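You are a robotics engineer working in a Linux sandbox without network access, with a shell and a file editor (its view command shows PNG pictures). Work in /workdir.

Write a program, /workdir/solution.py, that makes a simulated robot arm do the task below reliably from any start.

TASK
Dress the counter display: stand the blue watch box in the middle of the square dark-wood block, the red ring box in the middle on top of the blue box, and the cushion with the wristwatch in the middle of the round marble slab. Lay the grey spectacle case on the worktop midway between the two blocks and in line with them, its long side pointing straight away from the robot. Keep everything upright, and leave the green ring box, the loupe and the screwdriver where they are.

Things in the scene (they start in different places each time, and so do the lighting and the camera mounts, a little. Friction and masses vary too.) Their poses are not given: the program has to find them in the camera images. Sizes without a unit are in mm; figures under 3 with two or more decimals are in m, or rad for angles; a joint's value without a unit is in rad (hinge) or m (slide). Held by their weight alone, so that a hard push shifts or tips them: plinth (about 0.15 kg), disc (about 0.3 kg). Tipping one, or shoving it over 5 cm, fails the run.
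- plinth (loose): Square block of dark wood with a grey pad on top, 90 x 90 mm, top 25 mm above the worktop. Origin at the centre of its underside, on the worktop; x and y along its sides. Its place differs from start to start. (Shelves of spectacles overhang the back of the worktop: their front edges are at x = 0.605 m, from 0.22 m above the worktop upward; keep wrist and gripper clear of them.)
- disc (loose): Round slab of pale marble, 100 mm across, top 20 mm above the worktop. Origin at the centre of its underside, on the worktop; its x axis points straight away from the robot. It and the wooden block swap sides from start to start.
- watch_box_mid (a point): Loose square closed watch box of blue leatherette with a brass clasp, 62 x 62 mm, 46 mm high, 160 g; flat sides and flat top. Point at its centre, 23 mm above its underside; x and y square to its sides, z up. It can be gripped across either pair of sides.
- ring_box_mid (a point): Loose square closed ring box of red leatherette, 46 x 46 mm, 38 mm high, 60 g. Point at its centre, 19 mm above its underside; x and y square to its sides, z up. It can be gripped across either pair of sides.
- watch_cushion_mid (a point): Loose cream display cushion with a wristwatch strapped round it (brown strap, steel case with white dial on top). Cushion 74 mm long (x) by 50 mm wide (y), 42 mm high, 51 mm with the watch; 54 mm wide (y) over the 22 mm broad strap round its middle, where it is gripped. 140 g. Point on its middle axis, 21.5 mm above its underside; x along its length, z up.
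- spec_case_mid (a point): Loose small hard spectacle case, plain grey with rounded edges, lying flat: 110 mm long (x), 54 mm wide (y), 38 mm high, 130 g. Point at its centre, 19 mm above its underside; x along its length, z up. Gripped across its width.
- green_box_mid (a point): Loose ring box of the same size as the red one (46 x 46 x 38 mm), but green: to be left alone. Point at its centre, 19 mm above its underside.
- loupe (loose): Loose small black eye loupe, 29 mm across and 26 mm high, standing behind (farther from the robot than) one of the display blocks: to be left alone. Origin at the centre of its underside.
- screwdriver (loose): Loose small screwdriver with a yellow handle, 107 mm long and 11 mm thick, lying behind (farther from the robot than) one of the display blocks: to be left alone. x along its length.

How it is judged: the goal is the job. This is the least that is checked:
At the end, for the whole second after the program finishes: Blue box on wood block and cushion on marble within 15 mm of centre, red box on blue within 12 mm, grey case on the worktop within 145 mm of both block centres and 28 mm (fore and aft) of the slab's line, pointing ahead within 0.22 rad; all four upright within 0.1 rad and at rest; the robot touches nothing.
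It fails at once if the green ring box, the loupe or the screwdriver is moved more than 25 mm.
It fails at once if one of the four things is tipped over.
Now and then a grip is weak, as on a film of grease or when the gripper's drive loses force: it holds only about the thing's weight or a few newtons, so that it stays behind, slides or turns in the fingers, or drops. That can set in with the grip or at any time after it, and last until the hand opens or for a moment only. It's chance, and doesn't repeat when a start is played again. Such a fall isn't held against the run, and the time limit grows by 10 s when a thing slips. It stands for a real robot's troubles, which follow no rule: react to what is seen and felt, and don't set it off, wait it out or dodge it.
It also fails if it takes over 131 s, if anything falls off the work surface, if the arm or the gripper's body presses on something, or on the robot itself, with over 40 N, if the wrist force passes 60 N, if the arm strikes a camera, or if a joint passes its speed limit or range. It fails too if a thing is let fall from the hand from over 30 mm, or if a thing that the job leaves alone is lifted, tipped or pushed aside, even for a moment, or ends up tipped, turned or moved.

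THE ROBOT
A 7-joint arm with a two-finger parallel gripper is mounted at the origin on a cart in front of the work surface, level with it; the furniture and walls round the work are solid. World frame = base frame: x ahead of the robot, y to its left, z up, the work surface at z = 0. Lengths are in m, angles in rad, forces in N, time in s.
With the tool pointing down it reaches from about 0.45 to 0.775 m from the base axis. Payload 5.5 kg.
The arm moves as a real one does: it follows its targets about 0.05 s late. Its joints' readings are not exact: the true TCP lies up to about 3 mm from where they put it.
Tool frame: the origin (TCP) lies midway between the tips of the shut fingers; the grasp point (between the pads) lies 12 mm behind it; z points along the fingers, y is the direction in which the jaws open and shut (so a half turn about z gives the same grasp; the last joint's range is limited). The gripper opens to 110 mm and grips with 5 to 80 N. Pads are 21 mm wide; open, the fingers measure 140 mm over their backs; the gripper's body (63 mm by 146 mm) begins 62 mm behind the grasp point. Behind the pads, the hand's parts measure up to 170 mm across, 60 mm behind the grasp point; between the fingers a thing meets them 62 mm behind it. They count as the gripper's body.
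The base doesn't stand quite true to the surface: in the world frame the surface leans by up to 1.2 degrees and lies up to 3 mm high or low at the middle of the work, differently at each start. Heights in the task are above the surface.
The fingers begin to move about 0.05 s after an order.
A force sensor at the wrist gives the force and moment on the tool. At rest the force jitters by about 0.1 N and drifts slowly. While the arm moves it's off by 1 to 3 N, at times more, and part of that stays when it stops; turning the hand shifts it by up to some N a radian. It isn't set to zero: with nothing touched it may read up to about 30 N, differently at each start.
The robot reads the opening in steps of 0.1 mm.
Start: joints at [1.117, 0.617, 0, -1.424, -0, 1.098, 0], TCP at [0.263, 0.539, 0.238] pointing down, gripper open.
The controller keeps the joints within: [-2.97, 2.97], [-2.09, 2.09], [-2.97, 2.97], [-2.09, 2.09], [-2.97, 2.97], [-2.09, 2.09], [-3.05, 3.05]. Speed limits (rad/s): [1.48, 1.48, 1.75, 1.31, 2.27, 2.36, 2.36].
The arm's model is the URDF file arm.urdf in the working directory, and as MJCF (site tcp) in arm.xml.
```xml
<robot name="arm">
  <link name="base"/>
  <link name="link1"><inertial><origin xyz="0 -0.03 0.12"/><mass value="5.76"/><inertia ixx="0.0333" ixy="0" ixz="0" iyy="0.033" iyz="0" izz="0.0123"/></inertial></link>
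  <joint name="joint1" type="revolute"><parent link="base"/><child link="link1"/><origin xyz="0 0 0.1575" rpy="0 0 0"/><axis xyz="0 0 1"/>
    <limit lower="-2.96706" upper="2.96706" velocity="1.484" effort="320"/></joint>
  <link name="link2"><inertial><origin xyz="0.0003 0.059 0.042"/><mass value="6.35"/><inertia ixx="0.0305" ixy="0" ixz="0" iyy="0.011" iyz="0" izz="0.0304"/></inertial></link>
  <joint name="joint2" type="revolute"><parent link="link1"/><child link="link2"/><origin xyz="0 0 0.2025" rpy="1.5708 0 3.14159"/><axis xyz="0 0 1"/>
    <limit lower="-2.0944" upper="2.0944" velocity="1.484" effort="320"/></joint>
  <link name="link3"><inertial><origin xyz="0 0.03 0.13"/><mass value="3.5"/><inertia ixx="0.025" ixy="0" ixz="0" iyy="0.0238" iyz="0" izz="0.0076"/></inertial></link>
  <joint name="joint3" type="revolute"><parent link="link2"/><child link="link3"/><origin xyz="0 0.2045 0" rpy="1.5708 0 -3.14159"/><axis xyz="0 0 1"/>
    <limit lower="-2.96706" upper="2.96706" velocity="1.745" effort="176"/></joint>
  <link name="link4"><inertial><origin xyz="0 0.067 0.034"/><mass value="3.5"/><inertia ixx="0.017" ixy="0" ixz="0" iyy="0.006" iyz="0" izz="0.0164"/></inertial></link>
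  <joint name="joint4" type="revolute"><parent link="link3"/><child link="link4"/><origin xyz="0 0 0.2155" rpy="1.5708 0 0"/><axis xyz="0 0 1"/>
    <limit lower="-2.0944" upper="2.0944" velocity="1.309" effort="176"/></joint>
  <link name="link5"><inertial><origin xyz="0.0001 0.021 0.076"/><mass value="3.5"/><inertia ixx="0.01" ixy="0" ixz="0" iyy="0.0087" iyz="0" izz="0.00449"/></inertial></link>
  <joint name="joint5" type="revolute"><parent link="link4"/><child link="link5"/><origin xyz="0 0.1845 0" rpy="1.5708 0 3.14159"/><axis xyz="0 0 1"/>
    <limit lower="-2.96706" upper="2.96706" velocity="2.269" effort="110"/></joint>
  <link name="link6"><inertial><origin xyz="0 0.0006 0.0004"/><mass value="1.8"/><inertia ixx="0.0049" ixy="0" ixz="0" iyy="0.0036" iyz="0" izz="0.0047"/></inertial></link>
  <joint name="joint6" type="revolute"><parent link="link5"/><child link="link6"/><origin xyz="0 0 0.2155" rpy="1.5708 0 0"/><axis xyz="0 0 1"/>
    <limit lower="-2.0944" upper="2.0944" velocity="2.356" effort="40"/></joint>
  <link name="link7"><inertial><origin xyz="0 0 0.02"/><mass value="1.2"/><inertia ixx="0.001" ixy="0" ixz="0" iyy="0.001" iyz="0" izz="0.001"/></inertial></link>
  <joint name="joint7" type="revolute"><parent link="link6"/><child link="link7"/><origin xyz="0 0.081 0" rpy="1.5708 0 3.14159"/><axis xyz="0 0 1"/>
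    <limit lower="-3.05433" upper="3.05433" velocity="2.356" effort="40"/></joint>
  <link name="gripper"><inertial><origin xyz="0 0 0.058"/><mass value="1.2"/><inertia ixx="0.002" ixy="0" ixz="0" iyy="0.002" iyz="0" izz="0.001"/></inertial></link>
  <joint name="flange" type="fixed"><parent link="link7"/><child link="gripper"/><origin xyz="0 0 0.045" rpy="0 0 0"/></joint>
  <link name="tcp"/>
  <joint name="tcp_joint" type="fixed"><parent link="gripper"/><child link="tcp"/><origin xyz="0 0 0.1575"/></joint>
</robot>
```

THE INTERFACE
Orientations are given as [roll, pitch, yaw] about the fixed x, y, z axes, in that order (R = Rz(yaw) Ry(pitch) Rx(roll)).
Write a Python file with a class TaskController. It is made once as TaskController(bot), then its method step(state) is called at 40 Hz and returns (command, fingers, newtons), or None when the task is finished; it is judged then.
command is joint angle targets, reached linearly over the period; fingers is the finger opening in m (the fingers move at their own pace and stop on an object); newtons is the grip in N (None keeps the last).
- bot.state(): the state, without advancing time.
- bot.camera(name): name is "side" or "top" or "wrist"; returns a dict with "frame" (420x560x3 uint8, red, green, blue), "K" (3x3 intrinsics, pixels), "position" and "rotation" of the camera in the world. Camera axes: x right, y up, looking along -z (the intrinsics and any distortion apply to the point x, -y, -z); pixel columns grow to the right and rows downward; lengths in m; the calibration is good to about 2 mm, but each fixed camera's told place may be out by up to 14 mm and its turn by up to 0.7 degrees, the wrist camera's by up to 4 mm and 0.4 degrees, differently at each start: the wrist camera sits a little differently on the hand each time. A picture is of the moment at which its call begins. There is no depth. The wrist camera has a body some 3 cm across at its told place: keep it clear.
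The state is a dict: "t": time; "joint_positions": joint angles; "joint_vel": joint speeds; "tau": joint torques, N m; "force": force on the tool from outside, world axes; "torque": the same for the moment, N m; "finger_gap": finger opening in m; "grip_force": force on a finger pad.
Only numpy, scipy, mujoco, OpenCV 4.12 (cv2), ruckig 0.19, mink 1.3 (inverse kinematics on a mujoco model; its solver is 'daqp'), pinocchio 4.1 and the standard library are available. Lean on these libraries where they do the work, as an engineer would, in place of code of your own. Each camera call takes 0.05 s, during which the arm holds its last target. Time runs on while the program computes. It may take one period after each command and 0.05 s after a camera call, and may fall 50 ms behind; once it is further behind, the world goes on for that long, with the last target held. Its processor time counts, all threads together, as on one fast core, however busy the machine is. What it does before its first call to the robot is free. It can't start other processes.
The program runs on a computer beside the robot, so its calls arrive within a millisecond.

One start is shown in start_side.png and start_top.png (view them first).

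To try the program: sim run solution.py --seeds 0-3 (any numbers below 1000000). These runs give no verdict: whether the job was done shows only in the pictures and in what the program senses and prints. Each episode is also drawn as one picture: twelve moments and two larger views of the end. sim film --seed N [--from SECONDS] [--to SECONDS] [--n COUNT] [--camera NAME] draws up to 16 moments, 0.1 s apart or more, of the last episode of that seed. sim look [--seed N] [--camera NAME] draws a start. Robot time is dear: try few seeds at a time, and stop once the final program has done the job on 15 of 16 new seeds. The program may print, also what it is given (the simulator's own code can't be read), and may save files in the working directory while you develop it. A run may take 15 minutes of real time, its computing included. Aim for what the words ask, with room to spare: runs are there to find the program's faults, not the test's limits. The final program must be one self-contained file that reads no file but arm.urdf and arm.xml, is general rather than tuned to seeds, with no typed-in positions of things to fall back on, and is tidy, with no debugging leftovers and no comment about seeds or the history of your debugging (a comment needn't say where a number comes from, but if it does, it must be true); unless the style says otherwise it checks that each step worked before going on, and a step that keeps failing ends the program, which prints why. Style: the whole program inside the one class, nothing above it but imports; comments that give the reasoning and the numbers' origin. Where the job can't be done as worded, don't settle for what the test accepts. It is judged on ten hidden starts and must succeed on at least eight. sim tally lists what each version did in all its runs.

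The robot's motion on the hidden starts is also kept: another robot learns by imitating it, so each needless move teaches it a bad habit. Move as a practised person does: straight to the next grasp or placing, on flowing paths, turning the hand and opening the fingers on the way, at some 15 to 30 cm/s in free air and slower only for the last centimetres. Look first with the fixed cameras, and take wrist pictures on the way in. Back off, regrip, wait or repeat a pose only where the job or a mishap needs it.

```bash
cd /workdir; ls -la; cat arm.xml; sim --help; nproc
```

View /workdir/start_side.png

View /workdir/start_top.png

```text
total 564
drwxr-xr-x  3 agent agent   4096 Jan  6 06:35 .
drwxr-xr-x 23 root  root    4096 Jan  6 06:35 ..
-rw-r--r--  1 agent agent   3287 Jan  1  1970 arm.urdf
-rw-r--r--  1 agent agent   2241 Jan  1  1970 arm.xml
drwxr-xr-x  2 agent agent   4096 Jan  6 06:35 pics
-rw-r--r--  1 agent agent 297627 Jan  1  1970 start_side.png
-rw-r--r--  1 agent agent 254539 Jan  1  1970 start_top.png
<mujoco model="arm">
  <compiler angle="radian" eulerseq="XYZ"/>
  <worldbody>
    <body name="link1" pos="0 0 0.1575" euler="0 0 0">
      <joint name="joint1" axis="0 0 1" range="-2.96706 2.96706" armature="6.61"/>
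      <inertial pos="0 -0.03 0.12" mass="5.76" fullinertia="0.0333 0.033 0.0123 0 0 0"/>
      <body name="link2" pos="0 0 0.2025" euler="1.5708 0 3.14159">
        <joint name="joint2" axis="0 0 1" range="-2.0944 2.0944" armature="6.61"/>
        <inertial pos="0.0003 0.059 0.042" mass="6.35" fullinertia="0.0305 0.011 0.0304 0 0 0"/>
        <body name="link3" pos="0 0.2045 0" euler="1.5708 0 -3.14159">
          <joint name="joint3" axis="0 0 1" range="-2.96706 2.96706" armature="3.13"/>
          <inertial pos="0 0.03 0.13" mass="3.5" fullinertia="0.025 0.0238 0.0076 0 0 0"/>
          <body name="link4" pos="0 0 0.2155" euler="1.5708 0 0">
            <joint name="joint4" axis="0 0 1" range="-2.0944 2.0944" armature="3.13"/>
            <inertial pos="0 0.067 0.034" mass="3.5" fullinertia="0.017 0.006 0.0164 0 0 0"/>
            <body name="link5" pos="0 0.1845 0" euler="1.5708 0 3.14159">
              <joint name="joint5" axis="0 0 1" range="-2.96706 2.96706" armature="1.76"/>
              <inertial pos="0.0001 0.021 0.076" mass="3.5" fullinertia="0.01 0.0087 0.00449 0 0 0"/>
              <body name="link6" pos="0 0 0.2155" euler="1.5708 0 0">
                <joint name="joint6" axis="0 0 1" range="-2.0944 2.0944" armature="0.514"/>
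                <inertial pos="0 0.0006 0.0004" mass="1.8" fullinertia="0.0049 0.0036 0.0047 0 0 0"/>
                <body name="link7" pos="0 0.081 0" euler="1.5708 0 3.14159">
                  <joint name="joint7" axis="0 0 1" range="-3.05433 3.05433" armature="0.504"/>
                  <inertial pos="0 0 0.02" mass="1.2" fullinertia="0.001 0.001 0.001 0 0 0"/>
                  <body name="gripper" pos="0 0 0.045" euler="0 0 0">
                    <inertial pos="0 0 0.058" mass="1.2" diaginertia="0.002 0.002 0.001"/>
                    <site name="tcp" pos="0 0 0.1575"/>
                  </body>
                </body>
              </body>
            </body>
          </body>
        </body>
      </body>
    </body>
  </worldbody>
</mujoco>usage: sim [-h] {run,look,film,tally} ...

positional arguments:
  {run,look,film,tally}

options:
  -h, --help            show this help message and exit
4
```

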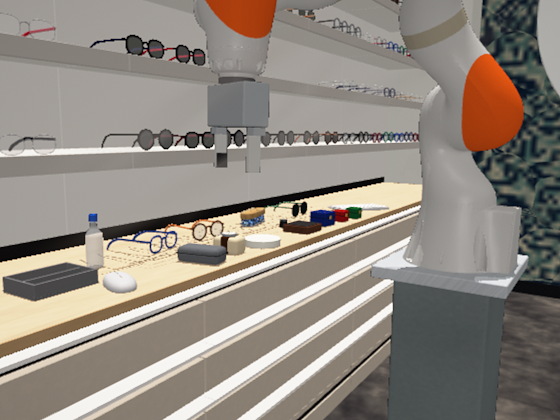

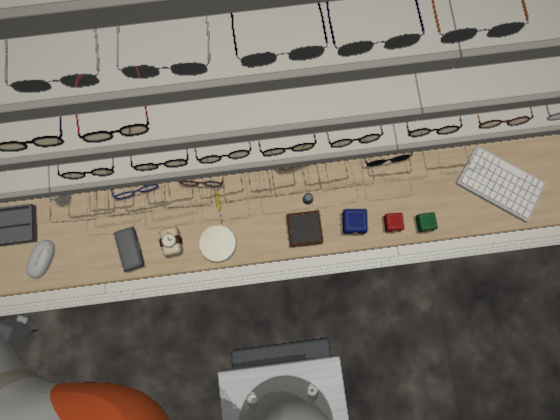

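```bash
cd /workdir; for c in run look film tally; do sim $c --help; done; ls pics; sim tally; python -c "import sys;print(sys.version)"; python -c "import matplotlib, PIL"
```

```bash
cd /workdir; for s in 1 2 3; do sim look --seed $s; done; sim look --seed 1 --camera wrist; ls pics
```

```text
usage: sim run [-h] [--seeds SEEDS] [--film] program

positional arguments:
  program

options:
  -h, --help     show this help message and exit
  --seeds SEEDS
  --film
usage: sim look [-h] [--seed SEED] [--camera CAMERA]

options:
  -h, --help       show this help message and exit
  --seed SEED
  --camera CAMERA
usage: sim film [-h] [--seed SEED] [--from START] [--to STOP] [--n N]
                [--camera CAMERA]

options:
  -h, --help       show this help message and exit
  --seed SEED
  --from START
  --to STOP
  --n N
  --camera CAMERA
usage: sim tally [-h] [program]

positional arguments:
  program

options:
  -h, --help  show this help message and exit
no runs yet
3.13.15 (main, Aug  5 2026, 12:25:43) [GCC 15.3.0]
Traceback (most recent call last):
  File "<string>", line 1, in <module>
    import matplotlib, PIL
ModuleNotFoundError: No module named 'matplotlib'
```

```text
picture: /workdir/pics/look_1.png
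picture: /workdir/pics/look_2.png
picture: /workdir/pics/look_3.png
picture: /workdir/pics/look_4.png
look_1.png
look_2.png
look_3.png
look_4.png
```

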